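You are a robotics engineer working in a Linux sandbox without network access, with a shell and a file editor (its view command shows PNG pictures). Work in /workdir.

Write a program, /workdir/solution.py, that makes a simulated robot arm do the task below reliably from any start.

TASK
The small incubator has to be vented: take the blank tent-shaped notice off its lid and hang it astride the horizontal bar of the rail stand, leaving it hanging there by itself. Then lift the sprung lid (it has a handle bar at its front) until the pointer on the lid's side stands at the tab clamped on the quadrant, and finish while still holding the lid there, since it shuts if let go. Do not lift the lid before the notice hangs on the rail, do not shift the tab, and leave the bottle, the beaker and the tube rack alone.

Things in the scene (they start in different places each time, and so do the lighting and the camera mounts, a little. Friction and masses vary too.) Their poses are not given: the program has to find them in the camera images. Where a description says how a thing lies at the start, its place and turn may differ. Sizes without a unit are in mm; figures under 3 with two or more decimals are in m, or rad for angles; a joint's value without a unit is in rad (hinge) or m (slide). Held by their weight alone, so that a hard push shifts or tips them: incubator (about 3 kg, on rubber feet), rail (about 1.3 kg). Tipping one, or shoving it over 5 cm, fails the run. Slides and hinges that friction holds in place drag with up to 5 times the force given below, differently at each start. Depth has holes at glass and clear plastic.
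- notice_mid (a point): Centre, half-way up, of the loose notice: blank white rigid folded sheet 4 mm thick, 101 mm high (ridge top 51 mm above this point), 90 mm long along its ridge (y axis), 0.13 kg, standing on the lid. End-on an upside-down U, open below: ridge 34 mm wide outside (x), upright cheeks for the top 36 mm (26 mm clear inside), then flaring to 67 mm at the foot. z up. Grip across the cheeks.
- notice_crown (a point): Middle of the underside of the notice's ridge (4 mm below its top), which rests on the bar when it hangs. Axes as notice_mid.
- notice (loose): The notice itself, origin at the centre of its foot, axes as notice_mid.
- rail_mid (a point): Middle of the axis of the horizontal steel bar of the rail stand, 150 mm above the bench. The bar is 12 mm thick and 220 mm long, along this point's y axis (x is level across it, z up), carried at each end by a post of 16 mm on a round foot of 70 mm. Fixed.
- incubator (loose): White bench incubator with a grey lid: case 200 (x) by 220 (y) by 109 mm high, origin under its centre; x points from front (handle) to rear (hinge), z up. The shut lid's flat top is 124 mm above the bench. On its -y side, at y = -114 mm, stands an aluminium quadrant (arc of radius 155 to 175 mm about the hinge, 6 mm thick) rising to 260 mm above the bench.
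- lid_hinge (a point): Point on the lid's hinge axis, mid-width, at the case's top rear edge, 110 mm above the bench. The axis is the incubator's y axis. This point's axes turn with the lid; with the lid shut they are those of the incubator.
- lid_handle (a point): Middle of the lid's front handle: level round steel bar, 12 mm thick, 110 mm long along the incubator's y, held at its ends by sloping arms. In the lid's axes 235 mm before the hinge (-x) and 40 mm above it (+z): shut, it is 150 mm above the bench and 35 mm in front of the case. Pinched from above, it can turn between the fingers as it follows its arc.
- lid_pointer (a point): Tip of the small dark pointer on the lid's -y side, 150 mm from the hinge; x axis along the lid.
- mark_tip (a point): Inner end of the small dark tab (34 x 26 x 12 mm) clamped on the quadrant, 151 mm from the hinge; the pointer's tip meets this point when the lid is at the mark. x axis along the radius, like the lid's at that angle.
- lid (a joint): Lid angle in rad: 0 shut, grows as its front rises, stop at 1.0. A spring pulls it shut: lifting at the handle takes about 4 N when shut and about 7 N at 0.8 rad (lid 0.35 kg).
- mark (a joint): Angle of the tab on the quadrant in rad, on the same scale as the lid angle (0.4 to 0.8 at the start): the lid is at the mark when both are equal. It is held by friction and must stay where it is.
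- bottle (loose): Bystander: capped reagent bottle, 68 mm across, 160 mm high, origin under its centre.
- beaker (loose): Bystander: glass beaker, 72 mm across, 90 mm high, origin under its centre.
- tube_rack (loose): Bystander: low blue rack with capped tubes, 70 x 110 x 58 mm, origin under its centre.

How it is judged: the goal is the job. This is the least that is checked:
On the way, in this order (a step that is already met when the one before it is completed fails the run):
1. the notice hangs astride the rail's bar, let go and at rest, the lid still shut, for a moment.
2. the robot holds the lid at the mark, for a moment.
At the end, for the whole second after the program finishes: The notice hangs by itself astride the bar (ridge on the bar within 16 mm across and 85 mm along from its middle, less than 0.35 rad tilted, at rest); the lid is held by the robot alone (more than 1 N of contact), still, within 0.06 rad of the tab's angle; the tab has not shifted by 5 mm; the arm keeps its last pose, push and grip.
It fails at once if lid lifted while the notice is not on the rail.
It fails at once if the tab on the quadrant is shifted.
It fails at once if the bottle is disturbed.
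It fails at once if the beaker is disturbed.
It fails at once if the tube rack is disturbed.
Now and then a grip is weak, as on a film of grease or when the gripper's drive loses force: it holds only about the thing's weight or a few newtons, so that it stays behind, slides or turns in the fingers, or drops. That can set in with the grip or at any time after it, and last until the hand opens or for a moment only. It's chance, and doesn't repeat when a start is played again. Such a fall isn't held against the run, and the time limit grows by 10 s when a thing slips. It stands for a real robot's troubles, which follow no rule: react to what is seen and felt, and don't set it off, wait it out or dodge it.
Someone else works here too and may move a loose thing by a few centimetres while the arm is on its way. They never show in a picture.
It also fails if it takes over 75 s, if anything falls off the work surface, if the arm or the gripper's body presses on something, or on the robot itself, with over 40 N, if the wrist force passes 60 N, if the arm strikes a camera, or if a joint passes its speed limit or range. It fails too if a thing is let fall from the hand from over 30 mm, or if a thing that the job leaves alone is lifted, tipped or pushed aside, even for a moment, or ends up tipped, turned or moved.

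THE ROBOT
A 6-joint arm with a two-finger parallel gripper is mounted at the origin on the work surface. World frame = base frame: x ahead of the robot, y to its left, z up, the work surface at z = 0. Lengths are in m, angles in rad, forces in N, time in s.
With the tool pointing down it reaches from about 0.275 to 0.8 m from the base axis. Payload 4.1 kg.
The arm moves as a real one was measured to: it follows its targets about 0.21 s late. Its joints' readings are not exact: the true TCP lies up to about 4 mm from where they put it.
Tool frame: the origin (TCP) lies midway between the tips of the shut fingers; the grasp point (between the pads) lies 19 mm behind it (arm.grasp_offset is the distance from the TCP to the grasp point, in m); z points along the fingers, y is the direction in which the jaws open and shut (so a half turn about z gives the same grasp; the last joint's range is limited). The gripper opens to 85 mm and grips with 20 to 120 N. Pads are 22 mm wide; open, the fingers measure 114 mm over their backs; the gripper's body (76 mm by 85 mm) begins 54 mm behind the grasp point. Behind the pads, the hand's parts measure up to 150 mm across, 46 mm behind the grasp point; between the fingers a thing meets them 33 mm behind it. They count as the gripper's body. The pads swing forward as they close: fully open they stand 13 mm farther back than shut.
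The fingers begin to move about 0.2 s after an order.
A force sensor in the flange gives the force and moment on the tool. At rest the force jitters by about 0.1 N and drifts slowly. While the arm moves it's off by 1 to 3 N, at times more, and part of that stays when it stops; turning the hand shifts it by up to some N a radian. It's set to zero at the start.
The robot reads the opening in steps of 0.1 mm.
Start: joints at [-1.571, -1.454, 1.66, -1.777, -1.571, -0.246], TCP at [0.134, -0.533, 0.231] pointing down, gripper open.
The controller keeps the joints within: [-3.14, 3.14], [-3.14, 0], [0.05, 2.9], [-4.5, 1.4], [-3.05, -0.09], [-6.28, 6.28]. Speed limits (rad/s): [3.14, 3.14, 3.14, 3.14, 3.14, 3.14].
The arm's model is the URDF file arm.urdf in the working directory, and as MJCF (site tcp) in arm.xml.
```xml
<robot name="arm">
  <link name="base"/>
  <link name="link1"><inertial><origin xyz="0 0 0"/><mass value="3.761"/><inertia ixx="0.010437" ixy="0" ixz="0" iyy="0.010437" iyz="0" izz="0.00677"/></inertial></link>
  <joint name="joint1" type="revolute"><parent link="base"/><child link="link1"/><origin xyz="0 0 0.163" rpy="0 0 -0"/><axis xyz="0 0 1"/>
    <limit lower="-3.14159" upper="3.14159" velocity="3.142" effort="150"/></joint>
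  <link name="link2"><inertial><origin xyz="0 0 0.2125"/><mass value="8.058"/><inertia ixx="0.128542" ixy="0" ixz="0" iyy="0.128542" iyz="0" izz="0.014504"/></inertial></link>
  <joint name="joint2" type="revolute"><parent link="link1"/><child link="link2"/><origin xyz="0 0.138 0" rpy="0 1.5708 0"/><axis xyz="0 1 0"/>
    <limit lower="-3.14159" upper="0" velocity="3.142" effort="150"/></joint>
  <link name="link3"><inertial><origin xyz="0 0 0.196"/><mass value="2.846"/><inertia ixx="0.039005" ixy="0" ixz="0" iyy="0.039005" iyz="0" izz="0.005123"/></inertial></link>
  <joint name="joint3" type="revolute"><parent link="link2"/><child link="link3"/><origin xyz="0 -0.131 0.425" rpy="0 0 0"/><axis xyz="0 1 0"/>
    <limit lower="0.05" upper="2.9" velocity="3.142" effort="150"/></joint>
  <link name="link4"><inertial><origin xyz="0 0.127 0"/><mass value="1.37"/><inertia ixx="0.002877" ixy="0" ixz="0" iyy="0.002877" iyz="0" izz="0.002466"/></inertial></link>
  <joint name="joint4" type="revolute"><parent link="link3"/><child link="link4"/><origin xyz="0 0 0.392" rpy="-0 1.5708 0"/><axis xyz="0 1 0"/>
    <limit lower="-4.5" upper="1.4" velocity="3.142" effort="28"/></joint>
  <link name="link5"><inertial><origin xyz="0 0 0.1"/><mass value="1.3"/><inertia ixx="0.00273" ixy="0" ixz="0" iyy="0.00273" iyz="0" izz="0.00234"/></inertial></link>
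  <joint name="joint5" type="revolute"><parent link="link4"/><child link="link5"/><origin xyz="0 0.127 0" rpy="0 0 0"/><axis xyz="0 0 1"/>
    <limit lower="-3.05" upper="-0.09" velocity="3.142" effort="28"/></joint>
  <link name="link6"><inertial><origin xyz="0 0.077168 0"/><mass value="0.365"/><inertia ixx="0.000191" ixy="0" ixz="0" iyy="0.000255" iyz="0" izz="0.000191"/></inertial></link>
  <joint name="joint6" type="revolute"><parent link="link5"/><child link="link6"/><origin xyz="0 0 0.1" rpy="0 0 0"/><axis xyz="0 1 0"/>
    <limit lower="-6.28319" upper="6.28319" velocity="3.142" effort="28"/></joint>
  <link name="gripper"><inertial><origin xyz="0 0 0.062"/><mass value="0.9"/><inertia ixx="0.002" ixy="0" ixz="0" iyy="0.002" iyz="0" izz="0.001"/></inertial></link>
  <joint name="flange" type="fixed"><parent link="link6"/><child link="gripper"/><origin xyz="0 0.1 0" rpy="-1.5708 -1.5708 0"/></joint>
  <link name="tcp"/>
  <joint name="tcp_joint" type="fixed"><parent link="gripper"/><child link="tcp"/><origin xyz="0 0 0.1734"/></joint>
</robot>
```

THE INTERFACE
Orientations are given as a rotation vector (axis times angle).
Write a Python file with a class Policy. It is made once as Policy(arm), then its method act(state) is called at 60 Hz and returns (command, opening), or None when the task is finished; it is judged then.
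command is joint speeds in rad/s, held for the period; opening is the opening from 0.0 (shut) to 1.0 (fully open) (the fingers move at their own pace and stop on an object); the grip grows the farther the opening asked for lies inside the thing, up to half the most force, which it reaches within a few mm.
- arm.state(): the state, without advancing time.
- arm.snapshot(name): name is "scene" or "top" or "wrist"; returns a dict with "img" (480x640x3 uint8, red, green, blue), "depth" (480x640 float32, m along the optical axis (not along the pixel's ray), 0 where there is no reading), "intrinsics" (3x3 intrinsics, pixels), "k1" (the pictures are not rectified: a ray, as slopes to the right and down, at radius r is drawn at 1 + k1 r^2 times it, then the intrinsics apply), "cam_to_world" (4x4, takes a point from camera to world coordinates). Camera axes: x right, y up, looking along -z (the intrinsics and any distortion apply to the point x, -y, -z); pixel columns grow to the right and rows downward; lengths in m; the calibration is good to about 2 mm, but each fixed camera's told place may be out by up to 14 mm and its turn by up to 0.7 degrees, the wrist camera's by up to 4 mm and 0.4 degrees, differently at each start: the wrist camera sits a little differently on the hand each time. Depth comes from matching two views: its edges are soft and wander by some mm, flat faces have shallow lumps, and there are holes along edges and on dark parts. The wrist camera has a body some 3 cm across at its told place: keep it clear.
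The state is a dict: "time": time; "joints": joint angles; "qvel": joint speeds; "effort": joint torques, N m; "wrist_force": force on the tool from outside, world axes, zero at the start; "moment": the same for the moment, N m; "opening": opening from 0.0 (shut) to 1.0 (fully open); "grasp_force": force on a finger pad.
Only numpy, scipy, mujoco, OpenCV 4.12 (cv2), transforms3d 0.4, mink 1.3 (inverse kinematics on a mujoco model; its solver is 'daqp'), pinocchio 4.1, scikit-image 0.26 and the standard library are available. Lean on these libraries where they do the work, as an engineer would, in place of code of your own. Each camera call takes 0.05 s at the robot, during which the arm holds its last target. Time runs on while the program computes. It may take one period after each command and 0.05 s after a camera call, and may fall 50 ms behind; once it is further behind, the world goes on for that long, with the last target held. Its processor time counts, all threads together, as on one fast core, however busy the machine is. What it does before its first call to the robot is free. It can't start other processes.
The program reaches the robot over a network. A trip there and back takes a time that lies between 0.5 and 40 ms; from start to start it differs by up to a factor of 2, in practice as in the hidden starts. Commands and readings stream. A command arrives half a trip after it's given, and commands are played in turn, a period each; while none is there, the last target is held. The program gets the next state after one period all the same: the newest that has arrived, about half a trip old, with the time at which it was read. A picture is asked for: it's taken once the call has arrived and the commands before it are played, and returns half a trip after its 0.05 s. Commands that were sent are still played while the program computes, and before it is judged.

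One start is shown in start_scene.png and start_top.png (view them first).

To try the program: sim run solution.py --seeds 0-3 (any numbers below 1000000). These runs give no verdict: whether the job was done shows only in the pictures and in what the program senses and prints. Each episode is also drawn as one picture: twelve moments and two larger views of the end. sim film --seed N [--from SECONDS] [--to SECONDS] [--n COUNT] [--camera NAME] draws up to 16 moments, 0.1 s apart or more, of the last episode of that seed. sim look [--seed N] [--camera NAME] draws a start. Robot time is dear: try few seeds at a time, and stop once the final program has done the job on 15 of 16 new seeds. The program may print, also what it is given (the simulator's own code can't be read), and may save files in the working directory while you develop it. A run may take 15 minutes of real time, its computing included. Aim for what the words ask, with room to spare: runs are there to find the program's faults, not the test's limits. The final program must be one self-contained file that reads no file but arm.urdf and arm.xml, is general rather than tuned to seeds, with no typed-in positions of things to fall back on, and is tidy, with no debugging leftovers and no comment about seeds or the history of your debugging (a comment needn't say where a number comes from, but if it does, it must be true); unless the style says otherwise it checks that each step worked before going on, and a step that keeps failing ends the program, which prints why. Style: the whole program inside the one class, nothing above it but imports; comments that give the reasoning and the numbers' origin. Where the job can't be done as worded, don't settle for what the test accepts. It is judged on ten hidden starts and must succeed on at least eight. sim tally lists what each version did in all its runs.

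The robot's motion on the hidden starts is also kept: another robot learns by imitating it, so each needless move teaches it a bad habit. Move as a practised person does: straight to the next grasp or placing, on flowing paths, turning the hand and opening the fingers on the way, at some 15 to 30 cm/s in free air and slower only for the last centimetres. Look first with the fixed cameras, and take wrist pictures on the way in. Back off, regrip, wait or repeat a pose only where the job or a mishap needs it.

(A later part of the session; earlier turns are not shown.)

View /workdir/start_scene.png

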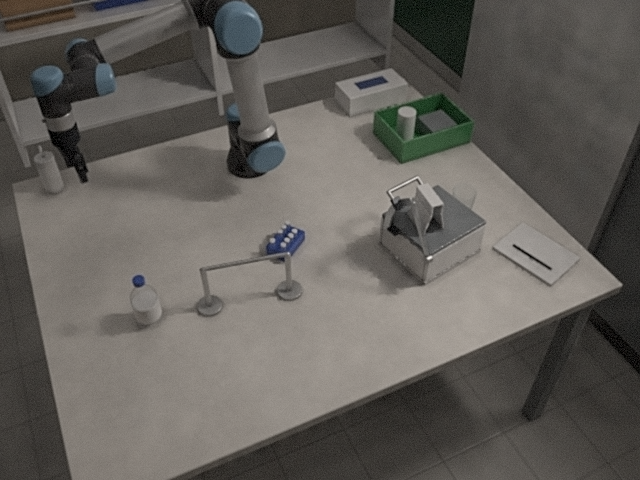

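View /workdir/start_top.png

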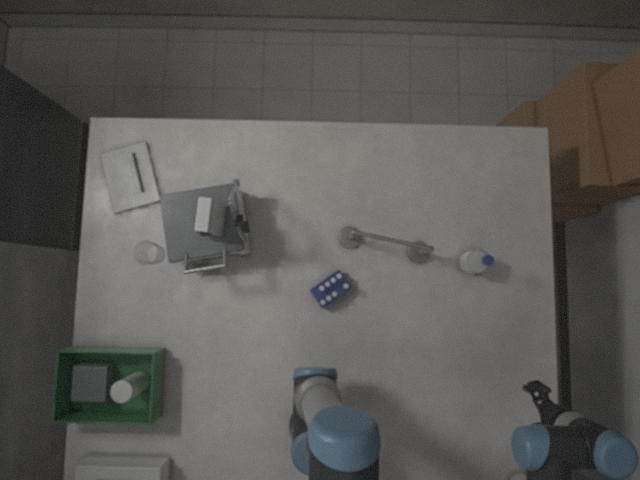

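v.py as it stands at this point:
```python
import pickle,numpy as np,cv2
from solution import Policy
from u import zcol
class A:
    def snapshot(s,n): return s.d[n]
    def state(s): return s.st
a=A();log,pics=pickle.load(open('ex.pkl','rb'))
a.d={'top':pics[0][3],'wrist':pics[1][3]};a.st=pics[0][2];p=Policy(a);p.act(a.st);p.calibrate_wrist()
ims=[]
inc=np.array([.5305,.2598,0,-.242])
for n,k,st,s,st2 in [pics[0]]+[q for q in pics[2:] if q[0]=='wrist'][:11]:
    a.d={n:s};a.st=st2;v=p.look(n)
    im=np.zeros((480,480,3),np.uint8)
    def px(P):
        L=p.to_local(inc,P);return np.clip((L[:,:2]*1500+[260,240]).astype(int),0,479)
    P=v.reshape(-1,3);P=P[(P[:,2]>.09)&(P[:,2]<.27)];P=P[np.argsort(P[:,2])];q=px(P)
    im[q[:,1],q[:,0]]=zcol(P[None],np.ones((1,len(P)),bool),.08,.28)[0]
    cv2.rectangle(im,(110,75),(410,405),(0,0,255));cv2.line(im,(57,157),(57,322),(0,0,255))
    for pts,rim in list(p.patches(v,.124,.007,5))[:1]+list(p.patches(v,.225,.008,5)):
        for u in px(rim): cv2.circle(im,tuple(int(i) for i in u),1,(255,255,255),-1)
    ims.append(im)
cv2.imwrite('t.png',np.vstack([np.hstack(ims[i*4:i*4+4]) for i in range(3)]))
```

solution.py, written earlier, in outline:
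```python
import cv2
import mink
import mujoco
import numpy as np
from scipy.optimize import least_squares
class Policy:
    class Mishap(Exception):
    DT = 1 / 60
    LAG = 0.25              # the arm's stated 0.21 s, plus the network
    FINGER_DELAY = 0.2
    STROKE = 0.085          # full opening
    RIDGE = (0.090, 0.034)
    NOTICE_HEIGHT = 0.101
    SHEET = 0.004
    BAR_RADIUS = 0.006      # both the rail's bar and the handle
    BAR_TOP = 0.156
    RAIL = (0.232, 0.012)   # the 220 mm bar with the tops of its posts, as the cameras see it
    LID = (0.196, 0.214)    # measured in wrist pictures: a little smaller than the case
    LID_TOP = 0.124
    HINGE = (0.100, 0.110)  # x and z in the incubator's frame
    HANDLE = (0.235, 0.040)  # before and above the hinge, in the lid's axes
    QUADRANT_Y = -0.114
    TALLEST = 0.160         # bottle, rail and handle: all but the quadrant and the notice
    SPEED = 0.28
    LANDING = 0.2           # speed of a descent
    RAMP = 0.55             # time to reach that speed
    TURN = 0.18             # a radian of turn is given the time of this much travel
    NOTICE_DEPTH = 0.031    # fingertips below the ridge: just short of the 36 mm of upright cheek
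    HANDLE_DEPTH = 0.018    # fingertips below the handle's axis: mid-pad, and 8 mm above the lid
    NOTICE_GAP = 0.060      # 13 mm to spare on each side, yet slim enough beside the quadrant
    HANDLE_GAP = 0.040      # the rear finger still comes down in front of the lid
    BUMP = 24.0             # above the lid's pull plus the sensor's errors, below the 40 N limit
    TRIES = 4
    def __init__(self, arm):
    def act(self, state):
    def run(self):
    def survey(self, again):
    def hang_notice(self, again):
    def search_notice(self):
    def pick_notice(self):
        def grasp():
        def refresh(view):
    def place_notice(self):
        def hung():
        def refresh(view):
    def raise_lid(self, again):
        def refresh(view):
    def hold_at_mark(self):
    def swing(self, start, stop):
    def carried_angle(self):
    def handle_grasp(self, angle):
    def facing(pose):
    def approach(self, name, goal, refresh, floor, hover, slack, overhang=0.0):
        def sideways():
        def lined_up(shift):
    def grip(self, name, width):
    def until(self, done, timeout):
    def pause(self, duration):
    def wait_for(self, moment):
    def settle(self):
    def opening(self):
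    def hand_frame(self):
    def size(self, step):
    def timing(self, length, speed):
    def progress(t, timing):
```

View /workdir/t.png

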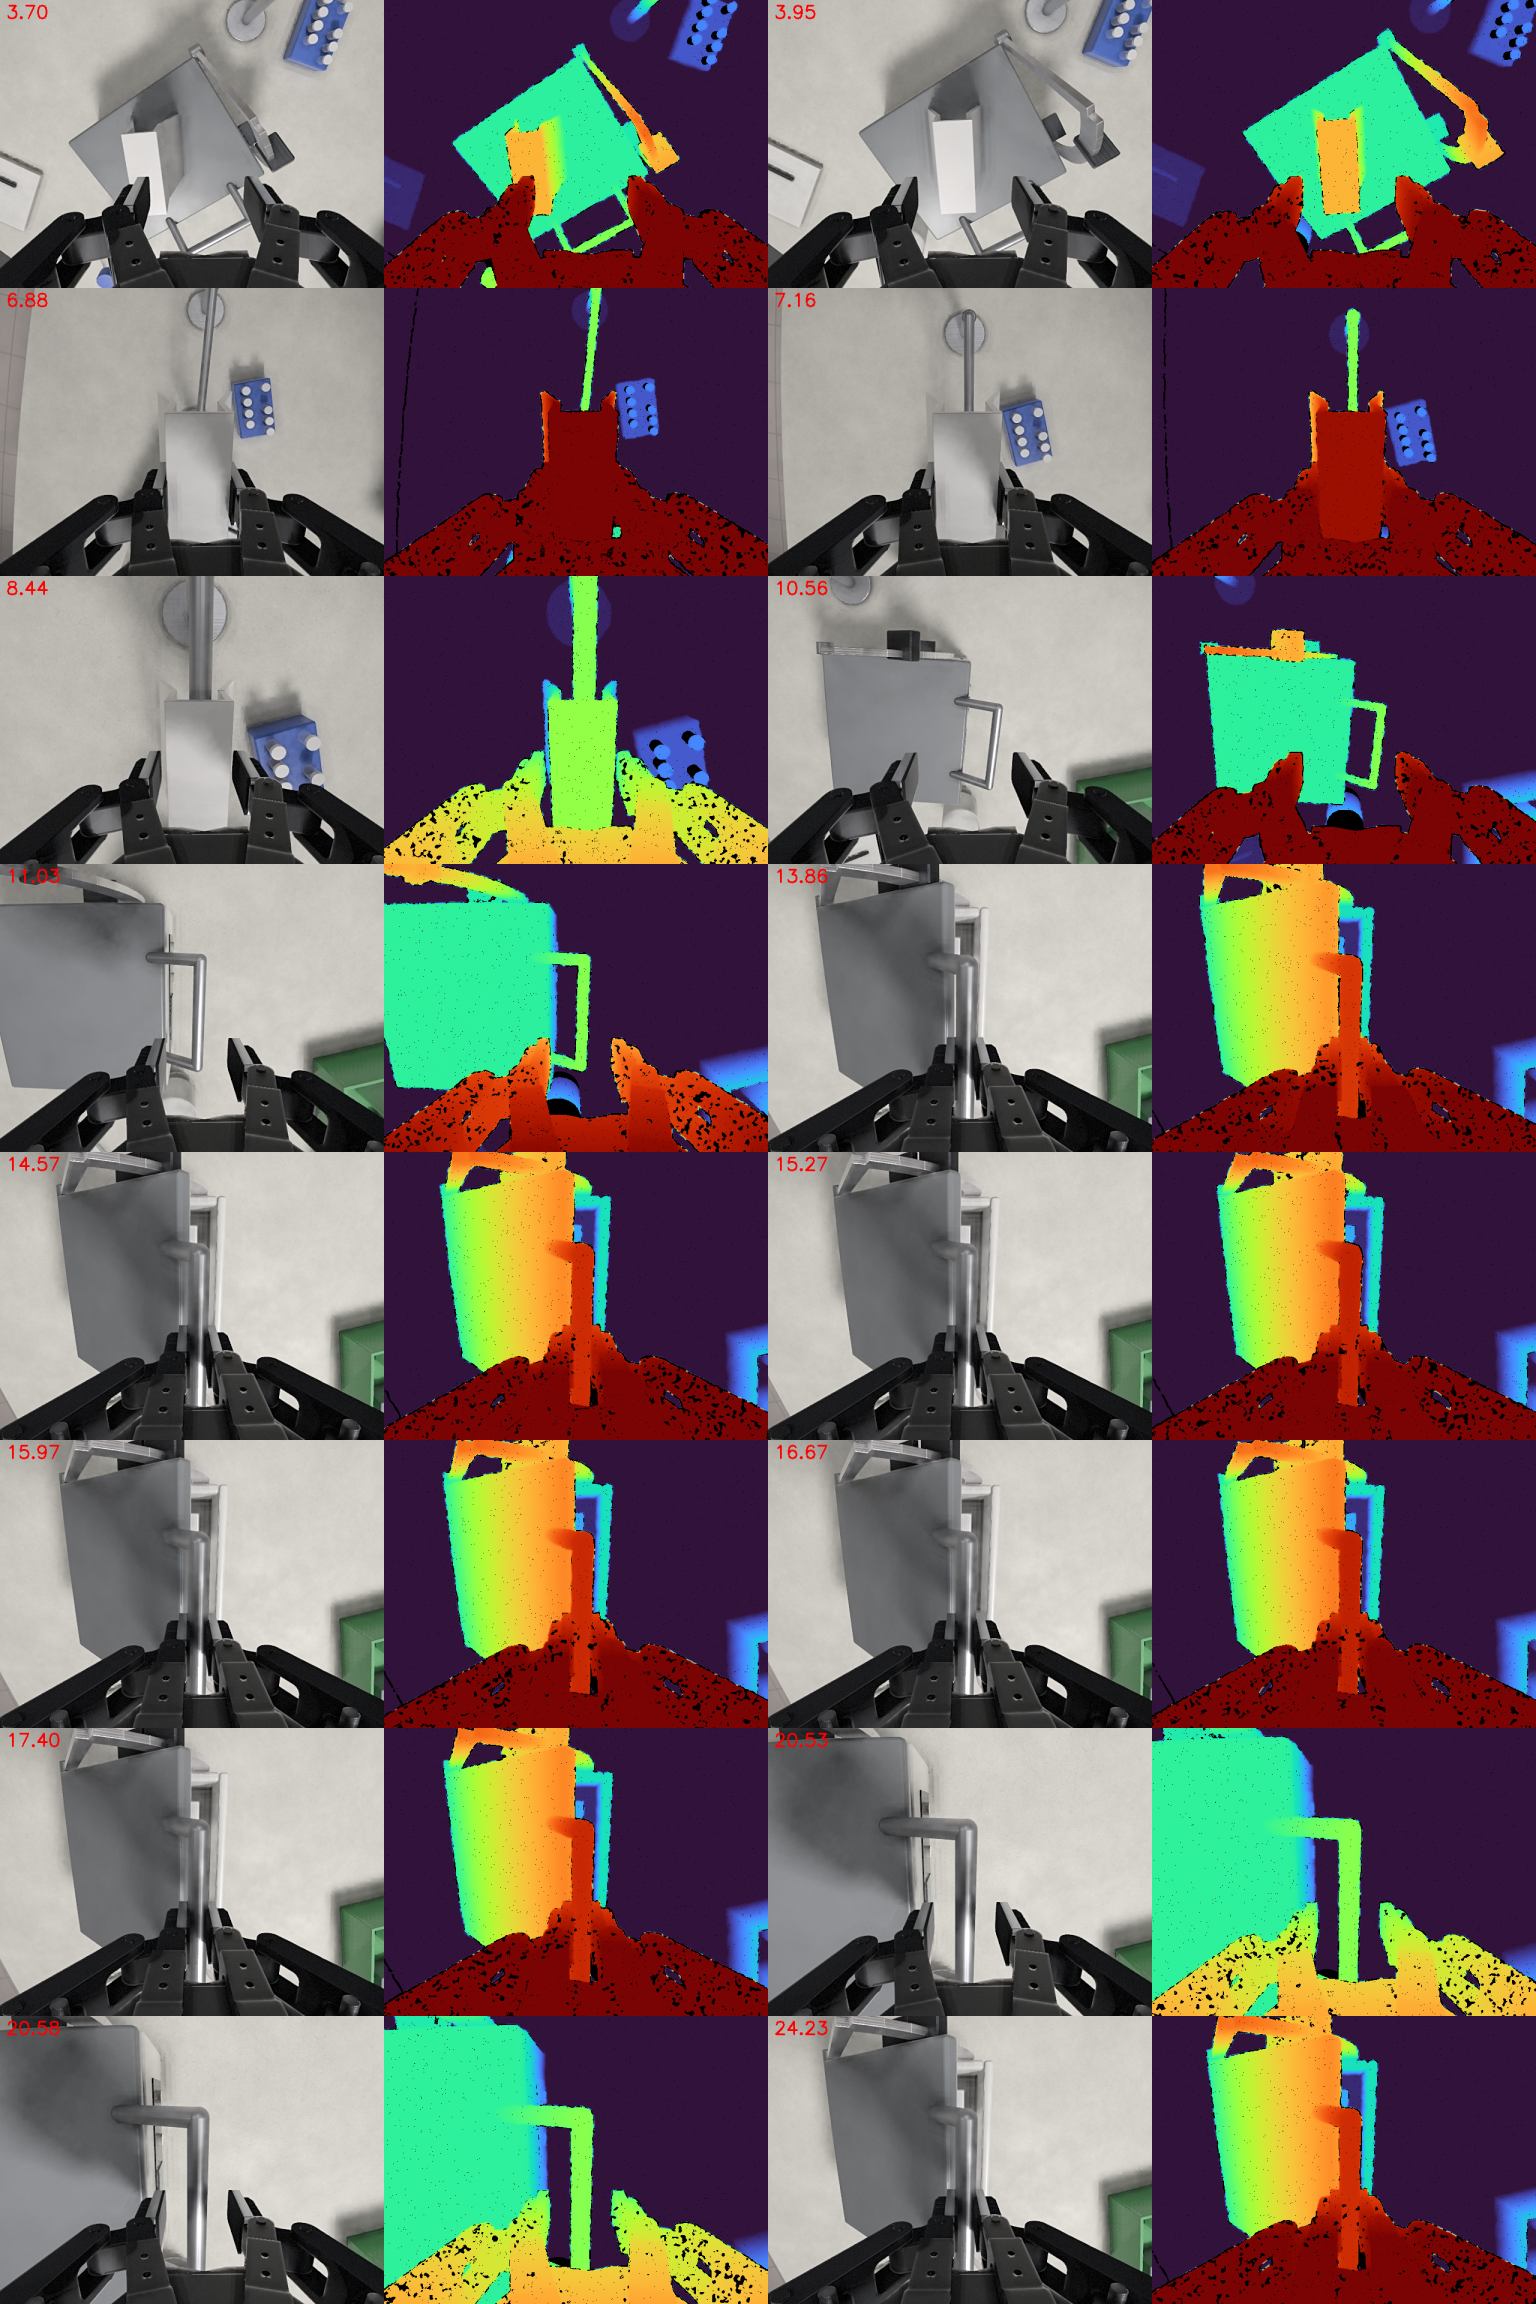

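```bash
cd /workdir; cat > rp.py <<'E'
import pickle,numpy as np,cv2
from solution import Policy
np.set_printoptions(precision=4,suppress=True,linewidth=200)
class A:
    def snapshot(s,n): return s.d
    def state(s): return s.st
def views(run):
    log,pics=pickle.load(open(f'runs/{run}.pkl','rb'));a=A();a.st=log[0][0];p=Policy(a);p.state=a.st
    for i,(n,t,s,est) in enumerate(pics):
        a.d=s
        for k,v in est.items(): setattr(p,k,None if v.dtype==object else (v.copy() if v.ndim else float(v)))
        nxt=pics[min(i+1,len(pics)-1)][3]
        yield p,n,t,p.look(n),nxt,s
E
cat > v.py <<'E'
from rp import *
ims=[]
for run,ts in ((2,(3.7,3.95,10.56,13.86)),(1,(2.2,2.5,10.4,13.87))):
  for p,n,t,v,nxt,s in views(run):
    if min(abs(t-x) for x in ts)>.05:continue
    p.incubator=nxt['incubator'];a,y,b=p.about_hinge(v+np.float32([0,0,.02]));b=b-.02
    im=np.zeros((480,480,3),np.uint8);f=lambda a,b:(int(a*2400)+0,int(420-b*2400))
    for lo,hi,c in ((-.119,-.109,(90,90,90)),(-.108,-.100,(0,255,0)),(-.129,-.120,(0,200,255))):
        k=(y>lo)&(y<hi)
        for u,w in zip(a[k],b[k]):cv2.circle(im,f(u,w),1,c,-1)
    m=.675 if run==2 else .80;e=np.array([np.cos(m),np.sin(m)]);nn=np.array([-e[1],e[0]])
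    cv2.polylines(im,[np.array([f(*(r*e+h*nn)) for r,h in((.151,-.006),(.185,-.006),(.185,.006),(.151,.006))])],True,(0,0,255));cv2.line(im,f(0,0),f(.2,0),(255,0,0));cv2.circle(im,f(.15,0),3,(255,0,0))
    ims.append(im)
cv2.imwrite('t.png',np.vstack([np.hstack(ims[:4]),np.hstack(ims[4:8])]))
E
python v.py
```

View /workdir/t.png

View /workdir/pics/film_16_1.png

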